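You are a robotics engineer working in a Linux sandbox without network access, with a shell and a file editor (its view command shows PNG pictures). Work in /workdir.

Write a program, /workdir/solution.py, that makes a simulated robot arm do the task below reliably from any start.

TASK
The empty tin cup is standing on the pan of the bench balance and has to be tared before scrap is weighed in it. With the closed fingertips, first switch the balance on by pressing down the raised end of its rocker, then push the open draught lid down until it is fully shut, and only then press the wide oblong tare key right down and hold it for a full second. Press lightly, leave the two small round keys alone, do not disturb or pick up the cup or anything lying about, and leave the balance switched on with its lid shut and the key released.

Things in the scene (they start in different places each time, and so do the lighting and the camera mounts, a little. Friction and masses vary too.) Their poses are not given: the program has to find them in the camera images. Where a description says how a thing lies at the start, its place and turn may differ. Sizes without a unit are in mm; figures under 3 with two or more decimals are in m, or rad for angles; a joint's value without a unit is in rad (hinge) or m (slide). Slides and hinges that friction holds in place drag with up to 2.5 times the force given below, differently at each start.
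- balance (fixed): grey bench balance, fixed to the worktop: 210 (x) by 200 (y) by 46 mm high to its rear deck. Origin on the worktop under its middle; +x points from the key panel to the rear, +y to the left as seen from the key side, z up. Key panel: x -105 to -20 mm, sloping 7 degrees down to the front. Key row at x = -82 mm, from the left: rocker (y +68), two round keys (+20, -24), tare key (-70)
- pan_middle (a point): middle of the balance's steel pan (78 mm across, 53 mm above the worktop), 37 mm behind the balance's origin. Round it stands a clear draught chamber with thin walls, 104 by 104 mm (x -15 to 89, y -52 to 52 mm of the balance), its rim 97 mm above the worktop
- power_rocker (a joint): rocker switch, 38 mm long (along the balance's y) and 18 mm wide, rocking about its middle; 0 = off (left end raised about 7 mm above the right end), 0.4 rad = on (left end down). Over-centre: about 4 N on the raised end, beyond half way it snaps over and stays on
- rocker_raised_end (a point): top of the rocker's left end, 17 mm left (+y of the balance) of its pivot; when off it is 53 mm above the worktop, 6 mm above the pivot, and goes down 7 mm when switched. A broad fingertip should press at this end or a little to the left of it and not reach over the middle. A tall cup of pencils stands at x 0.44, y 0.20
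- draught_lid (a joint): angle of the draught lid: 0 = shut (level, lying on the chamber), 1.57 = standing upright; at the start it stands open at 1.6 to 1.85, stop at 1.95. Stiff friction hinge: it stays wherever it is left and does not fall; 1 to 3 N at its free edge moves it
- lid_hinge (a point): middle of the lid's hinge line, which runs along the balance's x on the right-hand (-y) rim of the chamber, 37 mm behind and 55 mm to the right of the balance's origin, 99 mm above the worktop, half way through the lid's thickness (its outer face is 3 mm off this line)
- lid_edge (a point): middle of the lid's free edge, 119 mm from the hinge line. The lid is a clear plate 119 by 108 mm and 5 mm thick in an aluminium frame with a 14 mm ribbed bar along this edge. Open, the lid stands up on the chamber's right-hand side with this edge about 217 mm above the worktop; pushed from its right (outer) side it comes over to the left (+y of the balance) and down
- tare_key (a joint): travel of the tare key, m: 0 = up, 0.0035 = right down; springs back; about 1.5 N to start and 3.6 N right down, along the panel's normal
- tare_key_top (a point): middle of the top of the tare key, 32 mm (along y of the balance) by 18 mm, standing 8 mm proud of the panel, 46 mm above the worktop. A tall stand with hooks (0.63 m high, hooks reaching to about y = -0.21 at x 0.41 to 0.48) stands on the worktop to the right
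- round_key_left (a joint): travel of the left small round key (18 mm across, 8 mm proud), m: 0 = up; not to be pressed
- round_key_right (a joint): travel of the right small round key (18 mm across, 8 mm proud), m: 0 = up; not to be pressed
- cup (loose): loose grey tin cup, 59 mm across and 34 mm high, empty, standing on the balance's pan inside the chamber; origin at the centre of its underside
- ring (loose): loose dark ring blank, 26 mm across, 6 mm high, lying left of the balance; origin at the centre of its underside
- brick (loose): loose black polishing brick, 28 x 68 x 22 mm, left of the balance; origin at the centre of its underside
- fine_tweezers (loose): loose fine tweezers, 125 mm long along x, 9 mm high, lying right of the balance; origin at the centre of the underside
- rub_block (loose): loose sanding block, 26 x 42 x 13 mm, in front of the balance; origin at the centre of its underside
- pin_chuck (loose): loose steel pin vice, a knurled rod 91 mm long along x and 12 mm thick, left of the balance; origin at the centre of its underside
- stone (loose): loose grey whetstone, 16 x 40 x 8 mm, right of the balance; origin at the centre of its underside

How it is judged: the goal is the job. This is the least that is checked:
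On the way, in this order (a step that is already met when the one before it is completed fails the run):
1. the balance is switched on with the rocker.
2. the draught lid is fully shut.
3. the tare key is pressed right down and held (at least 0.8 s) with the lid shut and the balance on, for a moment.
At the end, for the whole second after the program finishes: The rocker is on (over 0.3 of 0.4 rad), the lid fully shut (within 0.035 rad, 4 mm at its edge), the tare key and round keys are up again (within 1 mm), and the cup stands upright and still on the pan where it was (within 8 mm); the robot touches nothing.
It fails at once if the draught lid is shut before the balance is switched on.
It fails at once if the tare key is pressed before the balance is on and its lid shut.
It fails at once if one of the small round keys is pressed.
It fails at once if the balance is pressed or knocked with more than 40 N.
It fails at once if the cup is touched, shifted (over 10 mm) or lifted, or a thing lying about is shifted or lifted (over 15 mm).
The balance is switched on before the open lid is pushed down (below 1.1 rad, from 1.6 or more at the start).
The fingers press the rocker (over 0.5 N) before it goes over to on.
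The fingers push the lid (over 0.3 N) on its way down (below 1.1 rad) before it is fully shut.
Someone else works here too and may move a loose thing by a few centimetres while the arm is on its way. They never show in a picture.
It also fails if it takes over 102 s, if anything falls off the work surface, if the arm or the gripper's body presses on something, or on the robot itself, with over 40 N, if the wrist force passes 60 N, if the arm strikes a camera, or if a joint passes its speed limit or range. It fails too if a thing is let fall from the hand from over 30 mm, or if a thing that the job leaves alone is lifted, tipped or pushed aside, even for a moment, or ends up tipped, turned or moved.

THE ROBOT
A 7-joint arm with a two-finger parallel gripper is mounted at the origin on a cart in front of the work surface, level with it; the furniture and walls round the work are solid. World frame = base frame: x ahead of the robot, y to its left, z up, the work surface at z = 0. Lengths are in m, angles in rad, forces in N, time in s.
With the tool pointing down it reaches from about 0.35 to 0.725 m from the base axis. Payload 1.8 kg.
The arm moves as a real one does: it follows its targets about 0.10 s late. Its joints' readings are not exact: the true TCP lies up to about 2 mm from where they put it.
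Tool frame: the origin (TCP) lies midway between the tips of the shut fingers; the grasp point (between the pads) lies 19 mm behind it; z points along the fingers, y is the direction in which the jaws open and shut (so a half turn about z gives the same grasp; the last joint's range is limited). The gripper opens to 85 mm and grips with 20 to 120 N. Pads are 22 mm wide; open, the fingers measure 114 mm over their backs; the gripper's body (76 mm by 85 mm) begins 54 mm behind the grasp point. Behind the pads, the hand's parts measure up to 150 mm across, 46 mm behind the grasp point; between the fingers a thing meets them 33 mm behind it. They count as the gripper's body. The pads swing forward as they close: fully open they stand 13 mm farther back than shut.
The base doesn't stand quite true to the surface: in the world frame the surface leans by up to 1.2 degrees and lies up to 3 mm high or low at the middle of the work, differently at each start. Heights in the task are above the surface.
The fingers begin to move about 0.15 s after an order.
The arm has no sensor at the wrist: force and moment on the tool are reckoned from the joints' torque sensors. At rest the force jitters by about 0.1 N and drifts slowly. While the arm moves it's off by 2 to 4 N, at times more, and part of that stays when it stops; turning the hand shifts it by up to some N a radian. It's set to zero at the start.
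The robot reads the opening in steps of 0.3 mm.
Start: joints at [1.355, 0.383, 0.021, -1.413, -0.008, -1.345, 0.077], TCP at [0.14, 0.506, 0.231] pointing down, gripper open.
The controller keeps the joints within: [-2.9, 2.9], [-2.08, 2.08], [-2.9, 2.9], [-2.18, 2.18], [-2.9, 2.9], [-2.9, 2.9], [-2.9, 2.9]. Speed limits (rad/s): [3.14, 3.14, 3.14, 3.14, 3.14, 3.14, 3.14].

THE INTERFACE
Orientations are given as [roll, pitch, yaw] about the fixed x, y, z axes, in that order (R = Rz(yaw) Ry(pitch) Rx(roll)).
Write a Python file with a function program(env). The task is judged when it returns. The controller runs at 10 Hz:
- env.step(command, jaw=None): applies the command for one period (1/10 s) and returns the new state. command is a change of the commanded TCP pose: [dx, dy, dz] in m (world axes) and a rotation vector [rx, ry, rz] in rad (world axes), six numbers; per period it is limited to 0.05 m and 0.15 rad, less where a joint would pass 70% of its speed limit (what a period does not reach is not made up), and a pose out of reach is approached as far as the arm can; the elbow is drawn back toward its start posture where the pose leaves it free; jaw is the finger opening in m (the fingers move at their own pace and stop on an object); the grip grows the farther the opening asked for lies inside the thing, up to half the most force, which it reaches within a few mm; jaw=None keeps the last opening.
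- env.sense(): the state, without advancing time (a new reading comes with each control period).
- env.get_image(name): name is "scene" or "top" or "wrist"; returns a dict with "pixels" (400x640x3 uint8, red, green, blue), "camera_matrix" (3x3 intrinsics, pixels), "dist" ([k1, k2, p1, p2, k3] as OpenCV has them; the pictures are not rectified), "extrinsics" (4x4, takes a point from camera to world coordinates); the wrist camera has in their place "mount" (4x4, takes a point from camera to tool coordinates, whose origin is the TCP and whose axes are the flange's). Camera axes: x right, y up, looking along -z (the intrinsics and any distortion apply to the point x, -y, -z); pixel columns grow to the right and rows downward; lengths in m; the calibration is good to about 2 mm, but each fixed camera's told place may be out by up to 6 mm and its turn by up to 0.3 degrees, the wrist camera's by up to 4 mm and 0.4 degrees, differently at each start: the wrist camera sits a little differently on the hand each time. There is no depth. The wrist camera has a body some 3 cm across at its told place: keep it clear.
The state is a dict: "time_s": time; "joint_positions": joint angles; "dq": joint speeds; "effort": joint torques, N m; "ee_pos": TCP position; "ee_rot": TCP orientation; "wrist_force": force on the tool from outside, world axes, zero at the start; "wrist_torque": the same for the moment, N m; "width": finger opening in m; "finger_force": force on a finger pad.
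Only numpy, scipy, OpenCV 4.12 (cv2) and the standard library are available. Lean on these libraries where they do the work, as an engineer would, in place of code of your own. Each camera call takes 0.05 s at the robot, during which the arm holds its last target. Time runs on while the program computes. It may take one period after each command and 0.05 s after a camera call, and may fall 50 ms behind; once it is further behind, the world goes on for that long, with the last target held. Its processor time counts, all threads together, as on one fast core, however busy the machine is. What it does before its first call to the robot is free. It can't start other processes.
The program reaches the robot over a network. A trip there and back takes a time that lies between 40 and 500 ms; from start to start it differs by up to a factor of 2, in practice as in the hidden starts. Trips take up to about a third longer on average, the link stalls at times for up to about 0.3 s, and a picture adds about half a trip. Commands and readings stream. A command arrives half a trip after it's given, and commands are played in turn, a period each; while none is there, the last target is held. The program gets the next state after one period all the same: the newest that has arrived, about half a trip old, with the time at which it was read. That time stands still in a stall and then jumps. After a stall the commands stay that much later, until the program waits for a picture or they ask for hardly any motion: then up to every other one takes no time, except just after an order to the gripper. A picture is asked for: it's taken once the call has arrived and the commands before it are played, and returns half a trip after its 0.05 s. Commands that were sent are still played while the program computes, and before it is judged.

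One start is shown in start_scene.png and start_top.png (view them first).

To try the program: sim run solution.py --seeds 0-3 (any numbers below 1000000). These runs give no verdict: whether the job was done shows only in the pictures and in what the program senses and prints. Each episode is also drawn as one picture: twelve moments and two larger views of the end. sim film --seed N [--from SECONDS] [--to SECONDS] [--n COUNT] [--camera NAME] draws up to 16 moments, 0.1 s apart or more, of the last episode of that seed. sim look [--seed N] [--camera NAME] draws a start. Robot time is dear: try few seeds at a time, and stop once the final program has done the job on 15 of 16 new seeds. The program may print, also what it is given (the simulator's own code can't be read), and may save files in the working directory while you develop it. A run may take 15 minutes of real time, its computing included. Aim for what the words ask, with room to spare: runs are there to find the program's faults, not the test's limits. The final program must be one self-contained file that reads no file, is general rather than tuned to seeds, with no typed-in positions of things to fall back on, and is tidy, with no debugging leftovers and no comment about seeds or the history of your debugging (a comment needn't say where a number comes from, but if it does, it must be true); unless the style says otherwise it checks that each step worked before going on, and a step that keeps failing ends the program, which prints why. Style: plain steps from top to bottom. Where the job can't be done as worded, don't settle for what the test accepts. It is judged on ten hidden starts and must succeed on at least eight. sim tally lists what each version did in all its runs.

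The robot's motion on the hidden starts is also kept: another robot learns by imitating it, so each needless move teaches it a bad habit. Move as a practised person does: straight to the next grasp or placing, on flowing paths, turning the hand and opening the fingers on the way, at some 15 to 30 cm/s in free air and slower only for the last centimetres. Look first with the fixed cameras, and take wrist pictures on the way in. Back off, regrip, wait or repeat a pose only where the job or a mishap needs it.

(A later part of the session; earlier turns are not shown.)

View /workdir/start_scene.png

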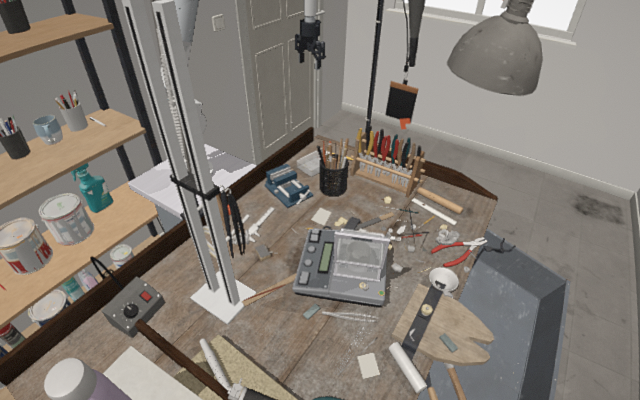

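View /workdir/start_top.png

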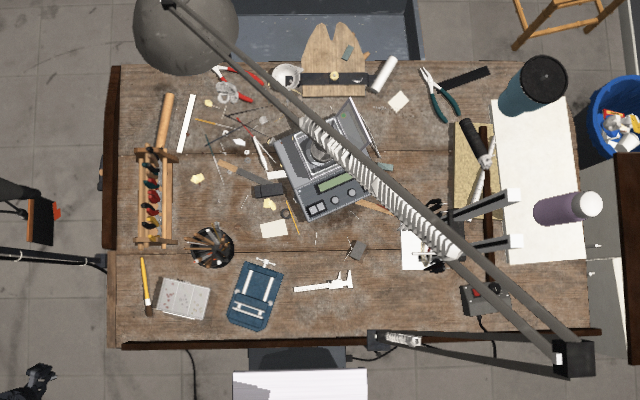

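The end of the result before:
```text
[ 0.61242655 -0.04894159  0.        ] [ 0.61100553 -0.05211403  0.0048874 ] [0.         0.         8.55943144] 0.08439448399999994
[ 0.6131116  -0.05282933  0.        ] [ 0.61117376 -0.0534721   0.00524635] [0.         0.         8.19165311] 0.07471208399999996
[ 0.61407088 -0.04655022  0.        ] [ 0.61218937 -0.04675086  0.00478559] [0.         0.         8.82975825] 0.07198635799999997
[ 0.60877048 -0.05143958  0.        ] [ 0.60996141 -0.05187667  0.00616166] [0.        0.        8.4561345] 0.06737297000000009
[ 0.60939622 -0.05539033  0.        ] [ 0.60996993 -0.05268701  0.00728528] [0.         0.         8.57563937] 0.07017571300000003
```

```bash
cd /workdir; cat solution.py hook.py > dev.py; sim run dev.py --seeds 0-1
cat > p.py <<'E'
import pickle,glob,sys,numpy as np
np.set_printoptions(precision=1,suppress=True,linewidth=200)
for f in (sys.argv[1:] or sorted(glob.glob("data/r*.pkl"))[-2:]):
    log,ims,P,B=pickle.load(open(f,"rb")); print(f)
    for r in P:
        for n,c in zip(("sent ","depth","force"),r.T[1:]): print(n," ".join("%4.1f"%x for x in c))
        print()
E
python3 p.py
```

```text
seed 0: ran (22.27 s, 0.21 s of it while the program computed)
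  peaks (forces smoothed over 0.04 s; joint_speed as a share of its limit): {'wrist_N': 11.39, 'joint_speed': 0.3}
  printed:
    pose [ 0.6106 -0.0527  0.0041] [0.  0.  8.4]
    The balance is on, shut and tared.
    z after 0.0043
    push t 5.5-7.5 end depth 12.5 peak 4.4 zero 0.3
    push t 11.4-14.1 end depth 5.5 peak 5.8 zero 0.3
    push t 15.7-19.7 end depth 11.0 peak 10.9 zero -0.1
    data/r1799217758588271544.pkl
seed 1: ran (22.47 s, 0.11 s of it while the program computed)
  peaks (forces smoothed over 0.04 s; joint_speed as a share of its limit): {'wrist_N': 12.95, 'joint_speed': 0.37}
  printed:
    pose [ 0.5405 -0.0717  0.0025] [ 0.   0.  21.6]
    The balance is on, shut and tared.
    z after 0.0019
    push t 5.5-7.7 end depth 13.6 peak 4.0 zero 1.2
    push t 11.6-14.4 end depth 6.4 peak 6.9 zero 1.9
    push t 16.0-19.9 end depth 10.4 peak 11.6 zero 1.5
    data/r1799217757441581515.pkl
seed 0 drawn, picture: /workdir/pics/film_24_0.png
seed 1 drawn, picture: /workdir/pics/film_24_1.png
2 run
data/r1799217757441581515.pkl
sent   0.0  0.8  1.6  2.4  3.2  4.0  4.8  5.6  6.4  7.2  8.0  8.8  9.6 10.4 11.2 12.0 12.8 13.6 14.4 15.2 15.6 15.6 15.6
depth -17.1 -9.8 -7.3 -3.2 -1.2 -0.3  0.7  1.3  2.2  3.0  3.9  4.7  5.5  6.4  7.0  8.0  8.6  9.1 10.1 11.1 12.2 13.0 13.6
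force  0.0  0.0 -0.4  0.6  0.4  0.2  0.0 -0.1 -0.5 -0.3 -0.5 -0.5 -0.0 -0.4 -0.3 -0.1  1.8  4.0  3.5  2.5 -0.1 -0.1 -0.0

sent   0.0  0.0  0.0  0.0  0.0  0.5  1.0  1.5  2.0  2.4  2.5  2.8  3.2  3.7  4.2  4.7  5.0  5.3  5.8  6.3  6.7  7.2  7.4  7.9  8.3  8.8  9.0  9.0  9.0
depth -23.0 -11.5 -5.8 -3.2 -1.2 -0.6 -0.3 -0.2 -0.1 -0.0  0.2  0.6  1.2  1.8  2.1  2.3  2.6  3.1  3.6  4.0  4.5  4.8  5.2  5.7  6.1  6.3  6.3  6.4  6.4
force  0.0 -0.3 -0.4 -0.0  0.2  0.5  0.4  0.4  0.1  0.6  0.5  0.6  0.3  0.1  0.2  0.3  0.2  0.6  0.7  0.8  0.8  0.7  0.2 -0.1 -0.0  1.7  3.4  4.7  6.9

sent   0.0  0.5  1.0  1.5  2.0  2.5  3.0  3.5  4.0  4.5  5.0  5.5  6.0  6.5  7.0  7.5  8.0  8.5  9.0  9.5  8.9  9.4  9.8 10.3 10.8 11.1 11.1 11.1 11.6 12.1 12.3 12.4 12.4 12.4 12.5 12.6 12.6 12.6 12.6 12.6
depth -22.7 -12.7 -6.6 -4.0 -1.8 -0.5  0.2  0.7  1.3  1.8  2.3  2.9  3.4  3.7  4.4  4.6  5.4  5.8  6.2  6.6  7.2  7.5  8.2  8.6  8.8  8.8  8.9  9.3 10.0 10.1 10.1 10.1 10.2 10.3 10.4 10.4 10.4 10.4 10.4 10.4
force  0.0  0.5  0.0 -0.1  0.0 -0.2  0.1  0.5  0.3  0.3  0.5  0.4  0.4  0.6  0.2  0.4  0.3 -0.2  1.2  1.8  2.2  2.2  3.0  3.0  3.4  3.5  3.4  3.7  3.8  5.9  6.8  6.8  7.8  9.2 10.6 11.5 11.5 11.6 11.4 11.5

data/r1799217758588271544.pkl
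sent   0.0  0.8  1.6  2.4  3.2  4.0  4.8  5.6  6.4  7.2  8.0  8.8  9.6 10.4 11.2 12.0 12.8 13.6 14.4 14.8 14.8
depth -14.5 -8.2 -4.3 -2.1 -0.9 -0.0  0.9  1.7  2.5  3.4  4.1  4.6  5.5  6.4  7.3  7.8  8.3  9.2 10.6 11.7 12.5
force  0.0  0.1 -0.2  0.0  0.0 -0.1 -0.4 -0.3 -0.5 -0.2  0.2  0.0  0.1  0.1  0.2  2.4  4.4  3.7  1.7 -0.3 -0.0

sent   0.0  0.0  0.0  0.0  0.1  0.6  1.1  1.6  2.1  2.2  2.2  2.7  3.2  3.7  4.1  4.3  4.4  4.9  5.4  5.9  6.3  6.4  6.6  7.1  7.6  7.9  7.9  8.0
depth -18.4 -9.7 -5.4 -2.6 -1.1 -0.6 -0.5 -0.5 -0.4 -0.4  0.2  0.7  1.3  1.6  1.8  1.9  2.5  3.0  3.5  3.8  3.9  4.1  4.7  5.2  5.4  5.4  5.5  5.5
force  0.0  0.2  0.6  0.3  0.0 -0.2 -0.1 -0.7 -0.7  0.0  0.0  0.3  0.4  0.3  0.4  0.5  0.5  0.7  0.8  0.5  0.9  0.8  1.0  0.8  2.1  2.7  3.5  5.8

sent   0.0  0.5  1.0  1.5  2.0  2.5  3.0  3.5  4.0  4.5  5.0  5.5  6.0  6.5  7.0  7.5  8.0  8.5  9.0  9.5 10.0 10.5 11.0 11.5 10.8 11.3 11.8 12.2 12.7 12.9 12.9 13.0 13.0 13.2 13.2 13.2 13.2 13.2 13.2 13.2 13.3
depth -18.7 -10.3 -5.4 -3.6 -1.3 -0.3  0.1  0.7  1.3  1.7  2.2  2.7  3.0  3.7  4.2  4.7  5.3  5.7  6.3  6.8  7.1  7.5  8.0  8.6  9.1  9.6 10.0 10.4 10.6 10.6 10.7 10.8 10.9 10.9 11.0 11.0 11.0 11.0 11.0 11.0 11.0
force  0.0 -0.6  0.0 -0.2  0.0  0.0  0.3  0.4  0.2  0.2 -0.0 -0.6 -0.1 -0.2  0.3  0.0 -0.1 -0.0 -0.4 -0.6  0.4  0.8  0.9  1.9  2.5  2.5  2.7  3.2  4.4  4.3  5.3  6.6  8.8  9.7  9.8  9.9  9.8 10.7 10.7 10.6 10.9
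```

View /workdir/pics/film_24_1.png

```bash
cd /workdir; sim film --seed 1 --from 8 --to 12.5 --n 16; cat > q.py <<'E'
import pickle,glob,sys,numpy as np
from scipy.spatial.transform import Rotation as R
np.set_printoptions(precision=1,suppress=True,linewidth=200)
log,ims,P,B=pickle.load(open(sys.argv[1],"rb")); o,r=B[-1]; r=R.from_rotvec(r).inv()
for _,c,s in log:
    if float(sys.argv[2])<s["time_s"]<float(sys.argv[3]): print("%.2f v%4.0f"%(s["time_s"],np.linalg.norm(c[:3])*1e4),r.apply(s["ee_pos"]-o)*1e3,r.apply(s["wrist_force"]),s["joint_positions"])
E
python3 q.py data/r1799217757441581515.pkl 0 17
```

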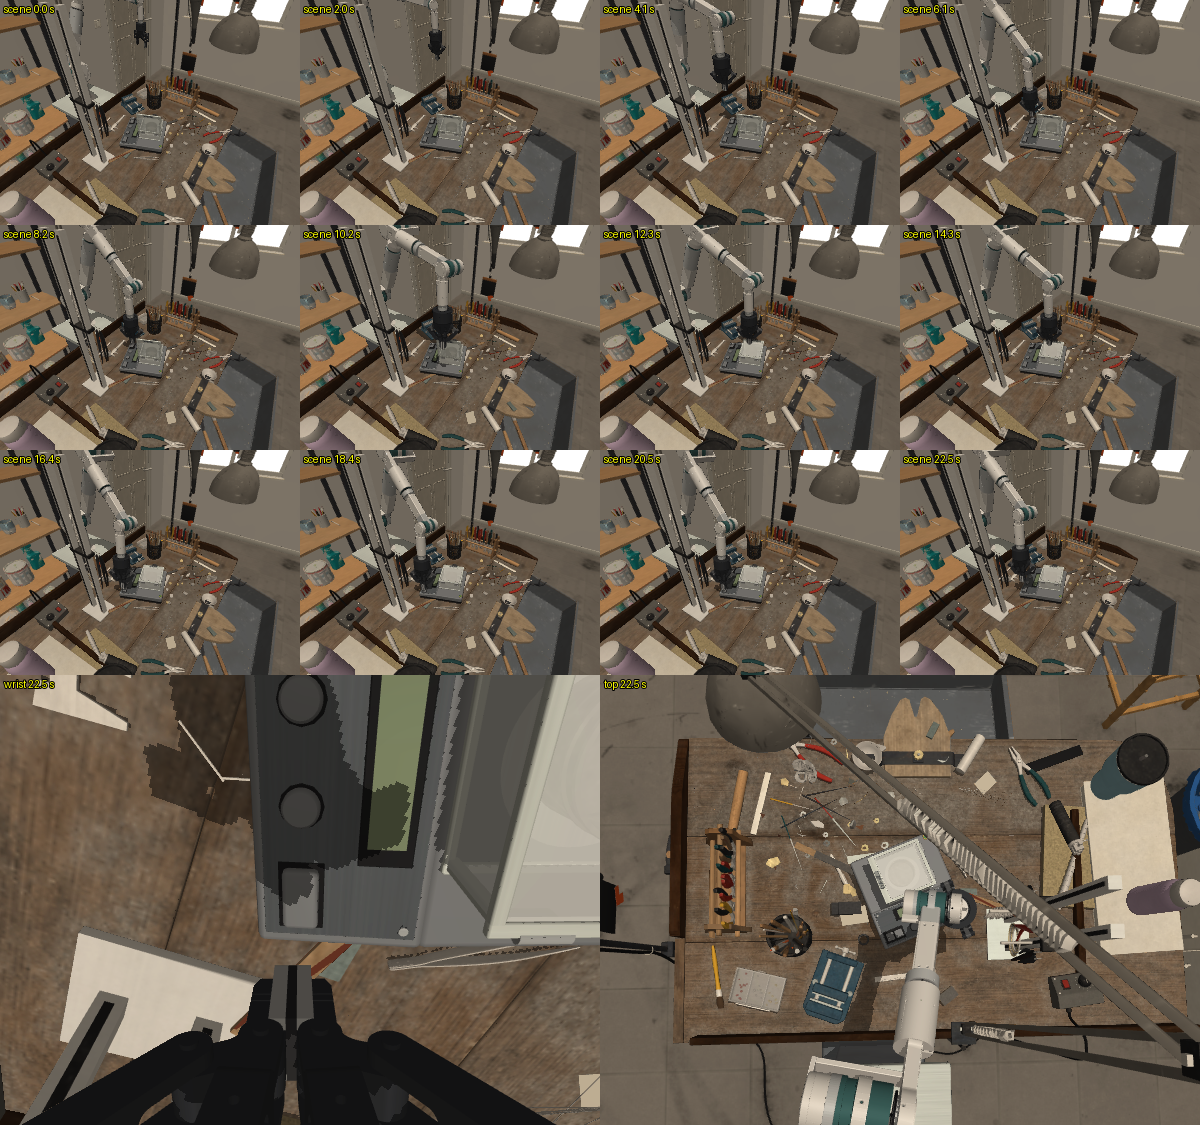

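```text
picture: /workdir/pics/part_0_1.png
0.57 v  39 [-165.8  688.7  228.7] [-0.2  0.9  0.4] [ 1.4  0.4  0.  -1.4  0.  -1.3  0.1]
0.69 v  97 [-165.9  688.7  228.7] [-0.2  0.5  0.1] [ 1.4  0.4  0.  -1.4  0.  -1.3  0.1]
0.74 v 156 [-165.8  688.6  228.7] [-0.4  0.5 -0. ] [ 1.4  0.4  0.  -1.4  0.  -1.3  0.1]
0.88 v 214 [-165.9  688.7  228.7] [-0.5  1.1 -0.4] [ 1.4  0.4  0.  -1.4  0.  -1.3  0.1]
0.98 v 267 [-164.9  688.1  230.8] [-1.3  2.5  0.8] [ 1.4  0.4  0.  -1.4  0.  -1.3  0.1]
1.09 v 276 [-161.5  679.1  230.7] [-0.1  1.6  0.5] [ 1.3  0.4  0.  -1.4 -0.  -1.3  0.1]
1.18 v 276 [-159.4  665.9  230.4] [0.8 2.8 0.5] [ 1.3  0.3  0.  -1.5 -0.  -1.3  0. ]
1.29 v 276 [-156.7  645.2  230.5] [0.7 2.8 1.2] [ 1.3  0.3  0.  -1.5  0.  -1.3 -0. ]
1.39 v 276 [-154.2  621.   230.7] [0.4 1.7 1.4] [ 1.3  0.3 -0.  -1.6  0.  -1.3 -0.1]
1.47 v 276 [-151.7  600.4  231. ] [ 0.8  1.7 -0.5] [ 1.3  0.3 -0.  -1.6  0.  -1.3 -0.1]
1.57 v 276 [-148.8  570.5  231.1] [ 1.7  2.3 -0.4] [ 1.2  0.2 -0.  -1.6  0.  -1.3 -0.2]
1.69 v 276 [-145.9  538.1  231.1] [1.7 2.  0. ] [ 1.2  0.2 -0.1 -1.7  0.  -1.3 -0.3]
1.77 v 276 [-144.1  514.8  231.2] [ 0.7  2.3 -0.6] [ 1.2  0.2 -0.1 -1.7  0.  -1.3 -0.4]
1.87 v 276 [-142.2  489.1  231.2] [0.9 2.3 0. ] [ 1.1  0.1 -0.1 -1.7  0.  -1.3 -0.5]
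1.99 v 276 [-139.   454.8  231.2] [1.8 2.6 1.3] [ 1.1  0.1 -0.1 -1.8  0.  -1.3 -0.6]
2.09 v 276 [-136.4  427.5  231.1] [ 1.5  1.9 -1.5] [ 1.1  0.1 -0.2 -1.8  0.  -1.3 -0.7]
2.16 v 276 [-134.8  410.6  231.1] [ 0.8  3.  -1.2] [ 1.   0.1 -0.2 -1.8  0.  -1.3 -0.7]
2.28 v 276 [-131.8  377.4  231. ] [ 1.7  3.5 -0.2] [ 1.   0.1 -0.2 -1.8  0.  -1.3 -0.9]
2.39 v 276 [-129.   347.8  231. ] [ 3.3  3.6 -0.4] [ 0.9  0.  -0.2 -1.8  0.  -1.2 -1. ]
2.48 v 276 [-126.7  324.5  231. ] [ 2.2  3.2 -0.9] [ 0.9  0.  -0.3 -1.8  0.  -1.2 -1.1]
2.59 v 276 [-124.4  292.2  231.1] [ 2.9  3.9 -0.7] [ 0.8  0.  -0.3 -1.8  0.  -1.2 -1.2]
2.69 v 265 [-124.   264.4  229.8] [ 2.7  3.2 -0.3] [ 0.8  0.  -0.3 -1.8  0.  -1.2 -1.3]
2.78 v 211 [-121.7  239.6  229.7] [ 2.7  4.4 -0.5] [ 0.7  0.1 -0.3 -1.8  0.  -1.2 -1.4]
2.88 v 152 [-119.2  212.4  229.7] [2.  3.1 0.1] [ 0.7  0.1 -0.4 -1.8  0.  -1.2 -1.5]
2.98 v  96 [-116.3  185.1  229.7] [ 2.3  3.5 -0.1] [ 0.6  0.1 -0.4 -1.8  0.  -1.2 -1.6]
3.08 v  55 [-113.4  158.1  229.8] [2.5 3.9 0.5] [ 0.6  0.1 -0.4 -1.8  0.1 -1.2 -1.7]
3.19 v  32 [-112.3  131.2  230.1] [2.5 1.8 0.3] [ 0.5  0.1 -0.4 -1.7  0.1 -1.2 -1.8]
3.27 v  19 [-110.7  118.4  229.6] [ 3.8  3.9 -0.3] [ 0.4  0.2 -0.4 -1.7  0.1 -1.3 -1.9]
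3.38 v  11 [-110.5  101.5  229.9] [ 3.1  3.8 -0.2] [ 0.4  0.2 -0.4 -1.7  0.1 -1.3 -1.9]
3.48 v   0 [-109.7   93.1  229.9] [3.4 4.1 0.9] [ 0.4  0.2 -0.4 -1.7  0.1 -1.3 -2. ]
4.20 v  36 [-104.6   83.6  228.5] [ 3.5  5.1 -1.2] [ 0.3  0.2 -0.3 -1.7  0.1 -1.3 -2. ]
4.30 v  88 [-104.6   83.5  228.5] [ 3.3  5.2 -1.2] [ 0.3  0.2 -0.3 -1.7  0.1 -1.3 -2. ]
4.39 v 141 [-104.6   83.5  228.5] [ 3.3  5.2 -1.4] [ 0.3  0.2 -0.3 -1.7  0.1 -1.3 -2. ]
4.49 v 193 [-104.6   83.5  228.5] [ 3.4  5.1 -1.5] [ 0.3  0.2 -0.3 -1.7  0.1 -1.3 -2. ]
4.57 v 245 [-103.6   83.1  228.4] [ 3.3  5.1 -1.6] [ 0.3  0.2 -0.3 -1.7  0.1 -1.3 -2. ]
4.69 v 262 [-102.2   83.1  223.6] [2.7 4.1 0.9] [ 0.3  0.2 -0.3 -1.7  0.1 -1.2 -2. ]
4.78 v 232 [-101.5   83.4  213.4] [3.4 3.6 1.2] [ 0.3  0.2 -0.3 -1.7  0.1 -1.2 -2. ]
4.89 v 180 [-99.4  84.3 196.1] [3.  2.1 2.5] [ 0.3  0.2 -0.3 -1.7  0.1 -1.2 -2. ]
4.98 v 127 [-96.7  85.4 176.9] [2.4 1.2 1.4] [ 0.3  0.2 -0.3 -1.8  0.1 -1.1 -2. ]
5.09 v  79 [-93.3  86.8 152. ] [3.4 2.6 2.1] [ 0.3  0.3 -0.3 -1.8  0.1 -1.1 -2. ]
5.19 v  47 [-90.3  88.6 129. ] [3.3 2.7 2.1] [ 0.3  0.3 -0.3 -1.8  0.1 -1.  -2. ]
5.28 v  28 [-87.4  90.7 109.3] [ 3.7  4.  -0. ] [ 0.2  0.3 -0.3 -1.9  0.1 -0.9 -2. ]
5.38 v  17 [-85.8  90.   92.3] [3.2 3.  1.2] [ 0.2  0.4 -0.2 -1.9  0.1 -0.9 -2. ]
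5.50 v  10 [-84.3  90.   78.7] [2.8 2.5 0.9] [ 0.2  0.4 -0.2 -1.9  0.1 -0.9 -2. ]
5.60 v   8 [-83.9  89.9  71.5] [2.2 3.8 0.9] [ 0.2  0.4 -0.2 -1.9  0.1 -0.8 -2. ]
5.65 v   8 [-83.8  89.5  69. ] [2.2 3.3 0.4] [ 0.2  0.4 -0.2 -1.9  0.1 -0.8 -2. ]
5.78 v   8 [-83.8  89.2  64.8] [2.5 2.5 1.5] [ 0.2  0.4 -0.2 -1.9  0.1 -0.8 -2. ]
5.90 v   8 [-83.8  89.2  62.8] [2.3 3.1 1.4] [ 0.2  0.4 -0.2 -1.9  0.1 -0.8 -2. ]
5.98 v   8 [-83.8  88.9  61.9] [1.6 3.3 1.5] [ 0.2  0.4 -0.2 -1.9  0.1 -0.8 -2. ]
6.10 v   8 [-83.8  88.8  60.9] [2.2 3.3 1.5] [ 0.2  0.4 -0.2 -1.9  0.1 -0.8 -2. ]
6.17 v   8 [-83.8  88.8  60.3] [1.8 3.4 1.3] [ 0.2  0.4 -0.2 -1.9  0.1 -0.8 -2. ]
6.28 v   8 [-83.7  88.8  59.4] [1.5 3.8 0.9] [ 0.2  0.4 -0.2 -1.9  0.1 -0.8 -2. ]
6.38 v   8 [-83.7  88.8  58.5] [1.3 3.7 1.1] [ 0.2  0.4 -0.2 -1.9  0.1 -0.8 -2. ]
6.49 v   8 [-83.6  88.8  57.7] [1.9 3.5 0.9] [ 0.2  0.4 -0.2 -1.9  0.1 -0.8 -2. ]
6.59 v   8 [-83.5  88.8  56.9] [2.5 3.5 1. ] [ 0.2  0.4 -0.2 -1.9  0.1 -0.8 -2. ]
6.69 v   8 [-83.4  88.8  56.1] [2.6 3.8 1.5] [ 0.2  0.4 -0.2 -1.9  0.1 -0.8 -2. ]
6.80 v   8 [-83.3  88.8  55.2] [2.8 3.5 1.2] [ 0.2  0.4 -0.2 -1.9  0.1 -0.8 -2. ]
6.88 v   8 [-83.2  88.8  54.6] [3.  3.9 1.2] [ 0.2  0.4 -0.2 -1.9  0.1 -0.8 -2. ]
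7.00 v   8 [-83.1  88.8  53.6] [3.8 3.5 1.5] [ 0.2  0.4 -0.2 -1.9  0.1 -0.8 -2. ]
7.10 v   8 [-83.   88.8  53. ] [3.  3.4 3.4] [ 0.2  0.4 -0.2 -1.9  0.1 -0.8 -2. ]
7.20 v   8 [-82.9  88.9  52.5] [2.  3.8 5.4] [ 0.2  0.4 -0.2 -1.9  0.1 -0.8 -2. ]
7.29 v   8 [-82.8  89.2  51.6] [1.9 3.9 4.9] [ 0.2  0.4 -0.2 -1.9  0.1 -0.8 -2. ]
7.38 v   8 [-82.7  89.5  50.5] [1.9 3.6 4. ] [ 0.2  0.4 -0.2 -1.9  0.1 -0.8 -2. ]
7.49 v   4 [-82.5  88.8  49.4] [2.6 3.6 1.4] [ 0.2  0.4 -0.2 -1.9  0.1 -0.8 -2. ]
7.60 v   0 [-82.7  88.   48.6] [2.7 3.6 1.4] [ 0.2  0.4 -0.2 -1.9  0.1 -0.8 -2. ]
7.69 v   0 [-82.6  88.1  48. ] [3.  3.4 1.5] [ 0.2  0.4 -0.2 -1.9  0.1 -0.8 -2. ]
7.75 v  39 [-82.6  88.   47.8] [2.7 3.2 4. ] [ 0.2  0.4 -0.2 -1.9  0.1 -0.8 -2. ]
7.90 v  97 [-82.4  88.   47.4] [1.5 3.7 9. ] [ 0.2  0.4 -0.2 -1.9  0.1 -0.8 -2. ]
8.00 v 155 [-82.4  88.   47.4] [ 1.2  3.4 10.8] [ 0.2  0.4 -0.2 -1.9  0.1 -0.8 -2. ]
8.09 v 213 [-82.4  88.   47.3] [ 0.9  3.6 12.2] [ 0.2  0.4 -0.2 -1.9  0.1 -0.8 -2. ]
8.19 v 266 [-82.4  88.   47.4] [2.  3.3 9.8] [ 0.2  0.4 -0.2 -1.9  0.1 -0.8 -2. ]
8.28 v 275 [-82.9  89.3  49.3] [3.7 2.5 0.4] [ 0.2  0.4 -0.2 -1.9  0.1 -0.8 -2. ]
8.38 v 275 [-86.6  90.2  58.3] [ 2.2  2.7 -0.4] [ 0.2  0.4 -0.2 -1.9  0.1 -0.8 -2. ]
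8.47 v 276 [-85.2  89.2  74.3] [ 2.9  3.4 -1.1] [ 0.2  0.4 -0.2 -1.9  0.1 -0.9 -2. ]
8.57 v 276 [-81.7  87.9  93.1] [ 2.9  3.4 -1.1] [ 0.2  0.4 -0.2 -1.9  0.1 -0.9 -2. ]
8.70 v 276 [-74.9  72.9 124.6] [ 2.5  2.5 -0.7] [ 0.1  0.3 -0.1 -1.8  0.1 -1.  -2. ]
8.79 v 275 [-67.1  61.2 144.9] [ 3.5  4.7 -1.3] [ 0.1  0.3 -0.1 -1.7  0.1 -1.1 -2. ]
8.88 v 273 [-58.3  45.8 165.4] [2.8 3.1 0.1] [ 0.1  0.3 -0.1 -1.7  0.1 -1.1 -2. ]
8.98 v 232 [-47.6  28.9 184.4] [ 3.2  4.1 -1.4] [ 0.   0.4 -0.1 -1.6  0.1 -1.2 -2. ]
9.08 v 184 [-35.5  11.2 201.7] [ 4.   1.8 -0.4] [ 0.   0.4 -0.1 -1.5  0.  -1.3 -2. ]
9.18 v 164 [-22.6  -7.3 217. ] [ 4.   3.6 -0. ] [-0.   0.4 -0.1 -1.4  0.  -1.3 -2.1]
9.28 v 142 [-11.2 -26.2 228.8] [ 2.7  5.4 -1.8] [-0.   0.5 -0.1 -1.3  0.  -1.4 -2.1]
9.40 v 106 [  0.4 -58.6 238.6] [ 3.7  4.3 -0.9] [-0.1  0.5 -0.1 -1.2 -0.  -1.4 -2.1]
9.49 v  92 [  4.4 -76.2 241. ] [3.9 2.7 0.7] [-0.1  0.5 -0.1 -1.2 -0.  -1.4 -2.1]
9.59 v 117 [ 12.4 -88.6 237.8] [3.3 4.9 1.4] [-0.1  0.5 -0.1 -1.2 -0.1 -1.4 -2.1]
9.70 v  96 [  18.7 -103.3  231.4] [4.2 5.  1.7] [-0.1  0.6 -0.1 -1.2 -0.1 -1.3 -2.1]
9.79 v  85 [  20.9 -115.3  224.7] [1.3 4.8 0.6] [-0.1  0.6 -0.1 -1.2 -0.1 -1.3 -2.1]
9.90 v  96 [  23.  -122.8  218.2] [1.8 4.3 1. ] [-0.1  0.6 -0.1 -1.2 -0.1 -1.3 -2.1]
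9.99 v 108 [  24.  -118.1  209.4] [ 2.2  2.5 -0.3] [-0.1  0.6 -0.1 -1.2 -0.1 -1.3 -2.1]
10.06 v 117 [  24.1 -112.8  204. ] [3.9 2.8 1.2] [-0.1  0.6 -0.1 -1.2 -0.1 -1.3 -2.1]
10.17 v 118 [  24.9 -102.7  196.6] [4.4 1.8 1.7] [-0.1  0.6 -0.1 -1.2 -0.1 -1.3 -2.1]
10.25 v 118 [ 25.7 -93.7 193.5] [ 3.4  2.  -0.8] [-0.1  0.6 -0.1 -1.2 -0.1 -1.3 -2.1]
10.39 v 118 [ 26.5 -80.1 194.3] [ 3.5  0.6 -0.8] [-0.1  0.6 -0.1 -1.2 -0.1 -1.3 -2.1]
10.49 v 118 [ 25.9 -71.  194.8] [6.4 2.  1.2] [-0.1  0.6 -0.  -1.2 -0.  -1.3 -2.1]
10.59 v 118 [ 23.7 -62.9 195.9] [ 4.6 -0.1 -0.9] [-0.1  0.6 -0.  -1.2 -0.  -1.3 -2.1]
10.70 v 118 [ 23.6 -49.8 194.5] [ 4.9 -0.2  0.3] [-0.1  0.6 -0.  -1.2  0.  -1.3 -2.1]
10.78 v 118 [ 23.6 -39.9 192.4] [3.1 0.3 2.9] [-0.1  0.5 -0.  -1.3  0.  -1.3 -2.1]
10.88 v 118 [ 23.7 -26.6 187.7] [5.1 0.3 2.3] [-0.1  0.5 -0.  -1.3  0.  -1.3 -2. ]
10.97 v 118 [ 23.6 -15.2 182.1] [4.  1.8 2.4] [-0.1  0.5 -0.  -1.3  0.  -1.3 -2. ]
11.08 v 118 [ 24.   -4.3 174.4] [3.4 2.4 2.1] [-0.   0.5 -0.  -1.4  0.  -1.3 -2. ]
11.19 v  95 [ 24.3   5.1 165.5] [3.  1.6 2.6] [-0.   0.5 -0.  -1.4  0.  -1.2 -2. ]
11.28 v  55 [ 24.6  11.6 158. ] [1.8 1.1 1.6] [-0.   0.5 -0.  -1.4  0.  -1.2 -2. ]
11.39 v  32 [ 24.8  18.8 147.8] [3.7 1.7 2.2] [-0.   0.5 -0.  -1.4  0.  -1.2 -2. ]
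11.47 v  18 [ 25.1  22.8 140.3] [3.2 0.7 2.7] [-0.   0.5 -0.  -1.5  0.  -1.2 -2. ]
11.57 v  11 [ 25.2  27.2 130. ] [3.4 2.4 1.4] [ 0.   0.5 -0.  -1.5  0.  -1.1 -2. ]
11.69 v   0 [ 25.4  30.4 118.5] [2.1 2.1 0.7] [ 0.   0.5 -0.  -1.5  0.  -1.1 -1.9]
11.80 v   0 [ 25.5  31.5 112.8] [1.9 2.6 0.3] [ 0.   0.5 -0.  -1.5  0.  -1.1 -1.9]
11.88 v   0 [ 25.6  31.8 110.2] [2.3 2.  0.7] [ 0.   0.5 -0.  -1.5  0.  -1.1 -1.9]
12.00 v   0 [ 25.6  32.  108.2] [2.5 1.6 0.9] [ 0.   0.5 -0.  -1.5  0.  -1.1 -1.9]
12.05 v   5 [ 25.6  32.  107.6] [2.3 1.5 1.2] [ 0.   0.5 -0.  -1.5  0.  -1.1 -1.9]
12.18 v   5 [ 25.6  32.1 107.3] [2.4 1.5 1.3] [ 0.   0.5 -0.  -1.5  0.  -1.1 -1.9]
12.29 v   5 [ 25.6  32.1 107.2] [2.5 1.7 1.7] [ 0.   0.5 -0.  -1.5  0.  -1.1 -1.9]
12.39 v   5 [ 25.6  32.1 107.1] [2.6 1.7 1.4] [ 0.   0.5 -0.  -1.5  0.  -1.1 -1.9]
12.48 v   4 [ 25.7  31.8 107. ] [2.7 2.2 1.9] [ 0.   0.5 -0.  -1.5  0.  -1.1 -1.9]
12.59 v   1 [ 25.6  31.4 106.8] [3.2 2.9 2.2] [ 0.   0.5 -0.  -1.5  0.  -1.1 -1.9]
12.68 v   3 [ 25.5  31.  106.4] [3.2 3.  2.5] [ 0.   0.5 -0.  -1.5  0.  -1.1 -1.9]
12.79 v   4 [ 25.3  30.7 105.8] [2.8 3.3 2.2] [ 0.   0.5 -0.  -1.5  0.  -1.1 -1.9]
12.90 v   5 [ 25.1  30.6 105.2] [3.8 3.2 2. ] [ 0.   0.5 -0.  -1.5  0.  -1.1 -1.9]
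13.00 v   5 [ 25.2  30.7 104.8] [3.6 2.7 2.1] [ 0.   0.5  0.  -1.5  0.  -1.1 -1.9]
13.07 v   5 [ 25.2  30.7 104.7] [3.6 3.2 2.3] [ 0.   0.5  0.  -1.5  0.  -1.1 -1.9]
13.18 v   2 [ 25.2  30.7 104.4] [3.4 2.9 2.2] [ 0.   0.5  0.  -1.5 -0.  -1.1 -1.9]
13.30 v   3 [ 24.9  30.3 103.9] [3.7 3.3 2.5] [ 0.   0.5  0.  -1.5 -0.  -1.1 -1.9]
13.39 v   5 [ 24.9  30.4 103.4] [3.9 3.  2.6] [ 0.   0.5  0.  -1.5 -0.  -1.1 -1.9]
13.47 v   5 [ 24.9  30.4 103. ] [4.  3.2 2.8] [ 0.   0.5  0.  -1.5 -0.  -1.1 -1.9]
13.59 v   4 [ 24.9  30.4 102.5] [4.2 2.8 2.7] [ 0.   0.5  0.  -1.5 -0.  -1.1 -1.9]
13.68 v   5 [ 24.9  30.4 102.2] [4.1 3.  2.7] [ 0.   0.5  0.  -1.5 -0.  -1.1 -1.9]
13.80 v   2 [ 24.9  30.5 101.8] [4.5 3.1 2.2] [ 0.   0.5  0.  -1.5 -0.  -1.1 -1.9]
13.89 v   5 [ 24.9  30.5 101.3] [4.2 3.5 1.8] [ 0.   0.6  0.  -1.5 -0.  -1.1 -1.9]
14.00 v   4 [ 24.9  30.5 100.8] [4.3 3.5 1.9] [ 0.   0.6  0.  -1.5 -0.  -1.1 -1.9]
14.10 v   5 [ 24.9  30.5 100.7] [4.1 3.9 3.6] [ 0.   0.6  0.  -1.5 -0.  -1.1 -1.9]
14.20 v   1 [ 24.9  30.5 100.7] [3.8 4.2 5.3] [ 0.   0.6  0.  -1.5 -0.  -1.1 -1.9]
14.26 v   0 [ 24.9  30.5 100.6] [3.3 4.3 6.6] [ 0.   0.6  0.  -1.5 -0.  -1.1 -1.9]
14.39 v   0 [ 24.9  30.5 100.6] [2.6 4.9 8.9] [ 0.   0.6  0.  -1.5 -0.  -1.1 -1.9]
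14.50 v  39 [ 24.9  30.5 100.5] [ 2.   5.5 10.5] [ 0.   0.6  0.  -1.5 -0.  -1.1 -1.9]
14.58 v  98 [ 24.9  30.5 100.5] [ 1.7  5.7 11.4] [ 0.   0.6  0.  -1.5 -0.  -1.1 -1.9]
14.69 v 154 [ 24.9  30.5 100.5] [ 1.6  5.6 11.9] [-0.   0.6  0.  -1.5 -0.  -1.1 -1.9]
14.78 v 182 [ 24.9  30.5 100.5] [ 1.5  5.7 12.4] [-0.   0.6  0.  -1.5 -0.  -1.1 -1.9]
14.88 v 205 [ 24.9  30.5 100.5] [ 1.7  6.3 12.8] [-0.   0.6  0.  -1.5 -0.  -1.1 -1.9]
14.99 v 240 [ 24.3  29.7 101.1] [ 6.4  3.8 -1.1] [-0.   0.5  0.  -1.5 -0.  -1.1 -1.9]
15.09 v 275 [ 15.8  23.9 108.5] [ 3.9  2.5 -0.7] [-0.   0.5  0.  -1.5 -0.  -1.1 -2. ]
15.20 v 238 [  4.   14.4 120.1] [ 5.1  3.  -1.1] [-0.   0.5 -0.  -1.5 -0.  -1.1 -2. ]
15.28 v 185 [ -7.2   7.6 125.7] [ 4.1  4.2 -1.2] [-0.   0.5 -0.  -1.6 -0.  -1.1 -2. ]
15.40 v 153 [-25.9  -5.4 127.4] [5.3 5.2 0.2] [-0.   0.5 -0.  -1.6 -0.1 -1.  -2. ]
15.49 v 137 [-43.  -21.8 124. ] [4.2 3.3 0.7] [-0.   0.4 -0.1 -1.7 -0.1 -1.  -2. ]
15.53 v  95 [-51.  -29.3 121.2] [ 3.7  4.4 -0. ] [-0.   0.4 -0.1 -1.7 -0.1 -1.  -2. ]
15.70 v  55 [-76.5 -56.9 108.2] [2.6 4.6 1.2] [-0.1  0.4 -0.1 -1.7 -0.1 -0.9 -2. ]
15.78 v  32 [-85.6 -68.9 100.9] [2.8 4.  0.3] [-0.1  0.4 -0.1 -1.8 -0.1 -0.9 -2.1]
15.90 v  18 [-89.2 -74.2  86.1] [ 2.3  4.7 -0.1] [-0.1  0.5 -0.1 -1.8 -0.1 -0.8 -2.1]
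15.98 v  11 [-89.7 -75.8  76. ] [1.6 3.8 1.1] [-0.1  0.5 -0.1 -1.8 -0.1 -0.8 -2. ]
16.09 v   5 [-88.3 -76.4  66.1] [1.9 2.6 2.1] [-0.1  0.5 -0.1 -1.8 -0.1 -0.8 -2. ]
16.20 v   5 [-86.5 -75.8  60.1] [1.9 3.2 1.9] [-0.1  0.5 -0.1 -1.8 -0.1 -0.7 -2. ]
16.27 v   5 [-85.6 -75.4  57.6] [2.6 4.  1.7] [-0.1  0.5 -0.1 -1.8 -0.1 -0.7 -2. ]
16.38 v   5 [-84.8 -74.8  55.5] [2.2 3.  1.8] [-0.1  0.5 -0.1 -1.8 -0.1 -0.7 -2. ]
16.48 v   5 [-84.4 -74.6  54.3] [2.2 3.  1.6] [-0.1  0.5 -0.1 -1.8 -0.1 -0.7 -2. ]
16.59 v   5 [-84.1 -74.5  53.6] [2.3 3.4 1.9] [-0.1  0.5 -0.1 -1.8 -0.1 -0.7 -2. ]
16.69 v   5 [-83.9 -74.4  53. ] [2.  3.5 2.3] [-0.1  0.5 -0.1 -1.8 -0.1 -0.7 -2. ]
16.78 v   5 [-83.9 -74.4  52.5] [1.9 3.4 2.1] [-0.1  0.5 -0.1 -1.8 -0.1 -0.7 -2. ]
16.89 v   5 [-83.8 -74.4  52. ] [2.1 3.6 2.1] [-0.1  0.5 -0.1 -1.8 -0.1 -0.7 -2. ]
16.98 v   5 [-83.7 -74.4  51.5] [1.7 3.5 2.2] [-0.1  0.5 -0.1 -1.8 -0.1 -0.7 -2. ]
```

View /workdir/pics/part_0_1.png

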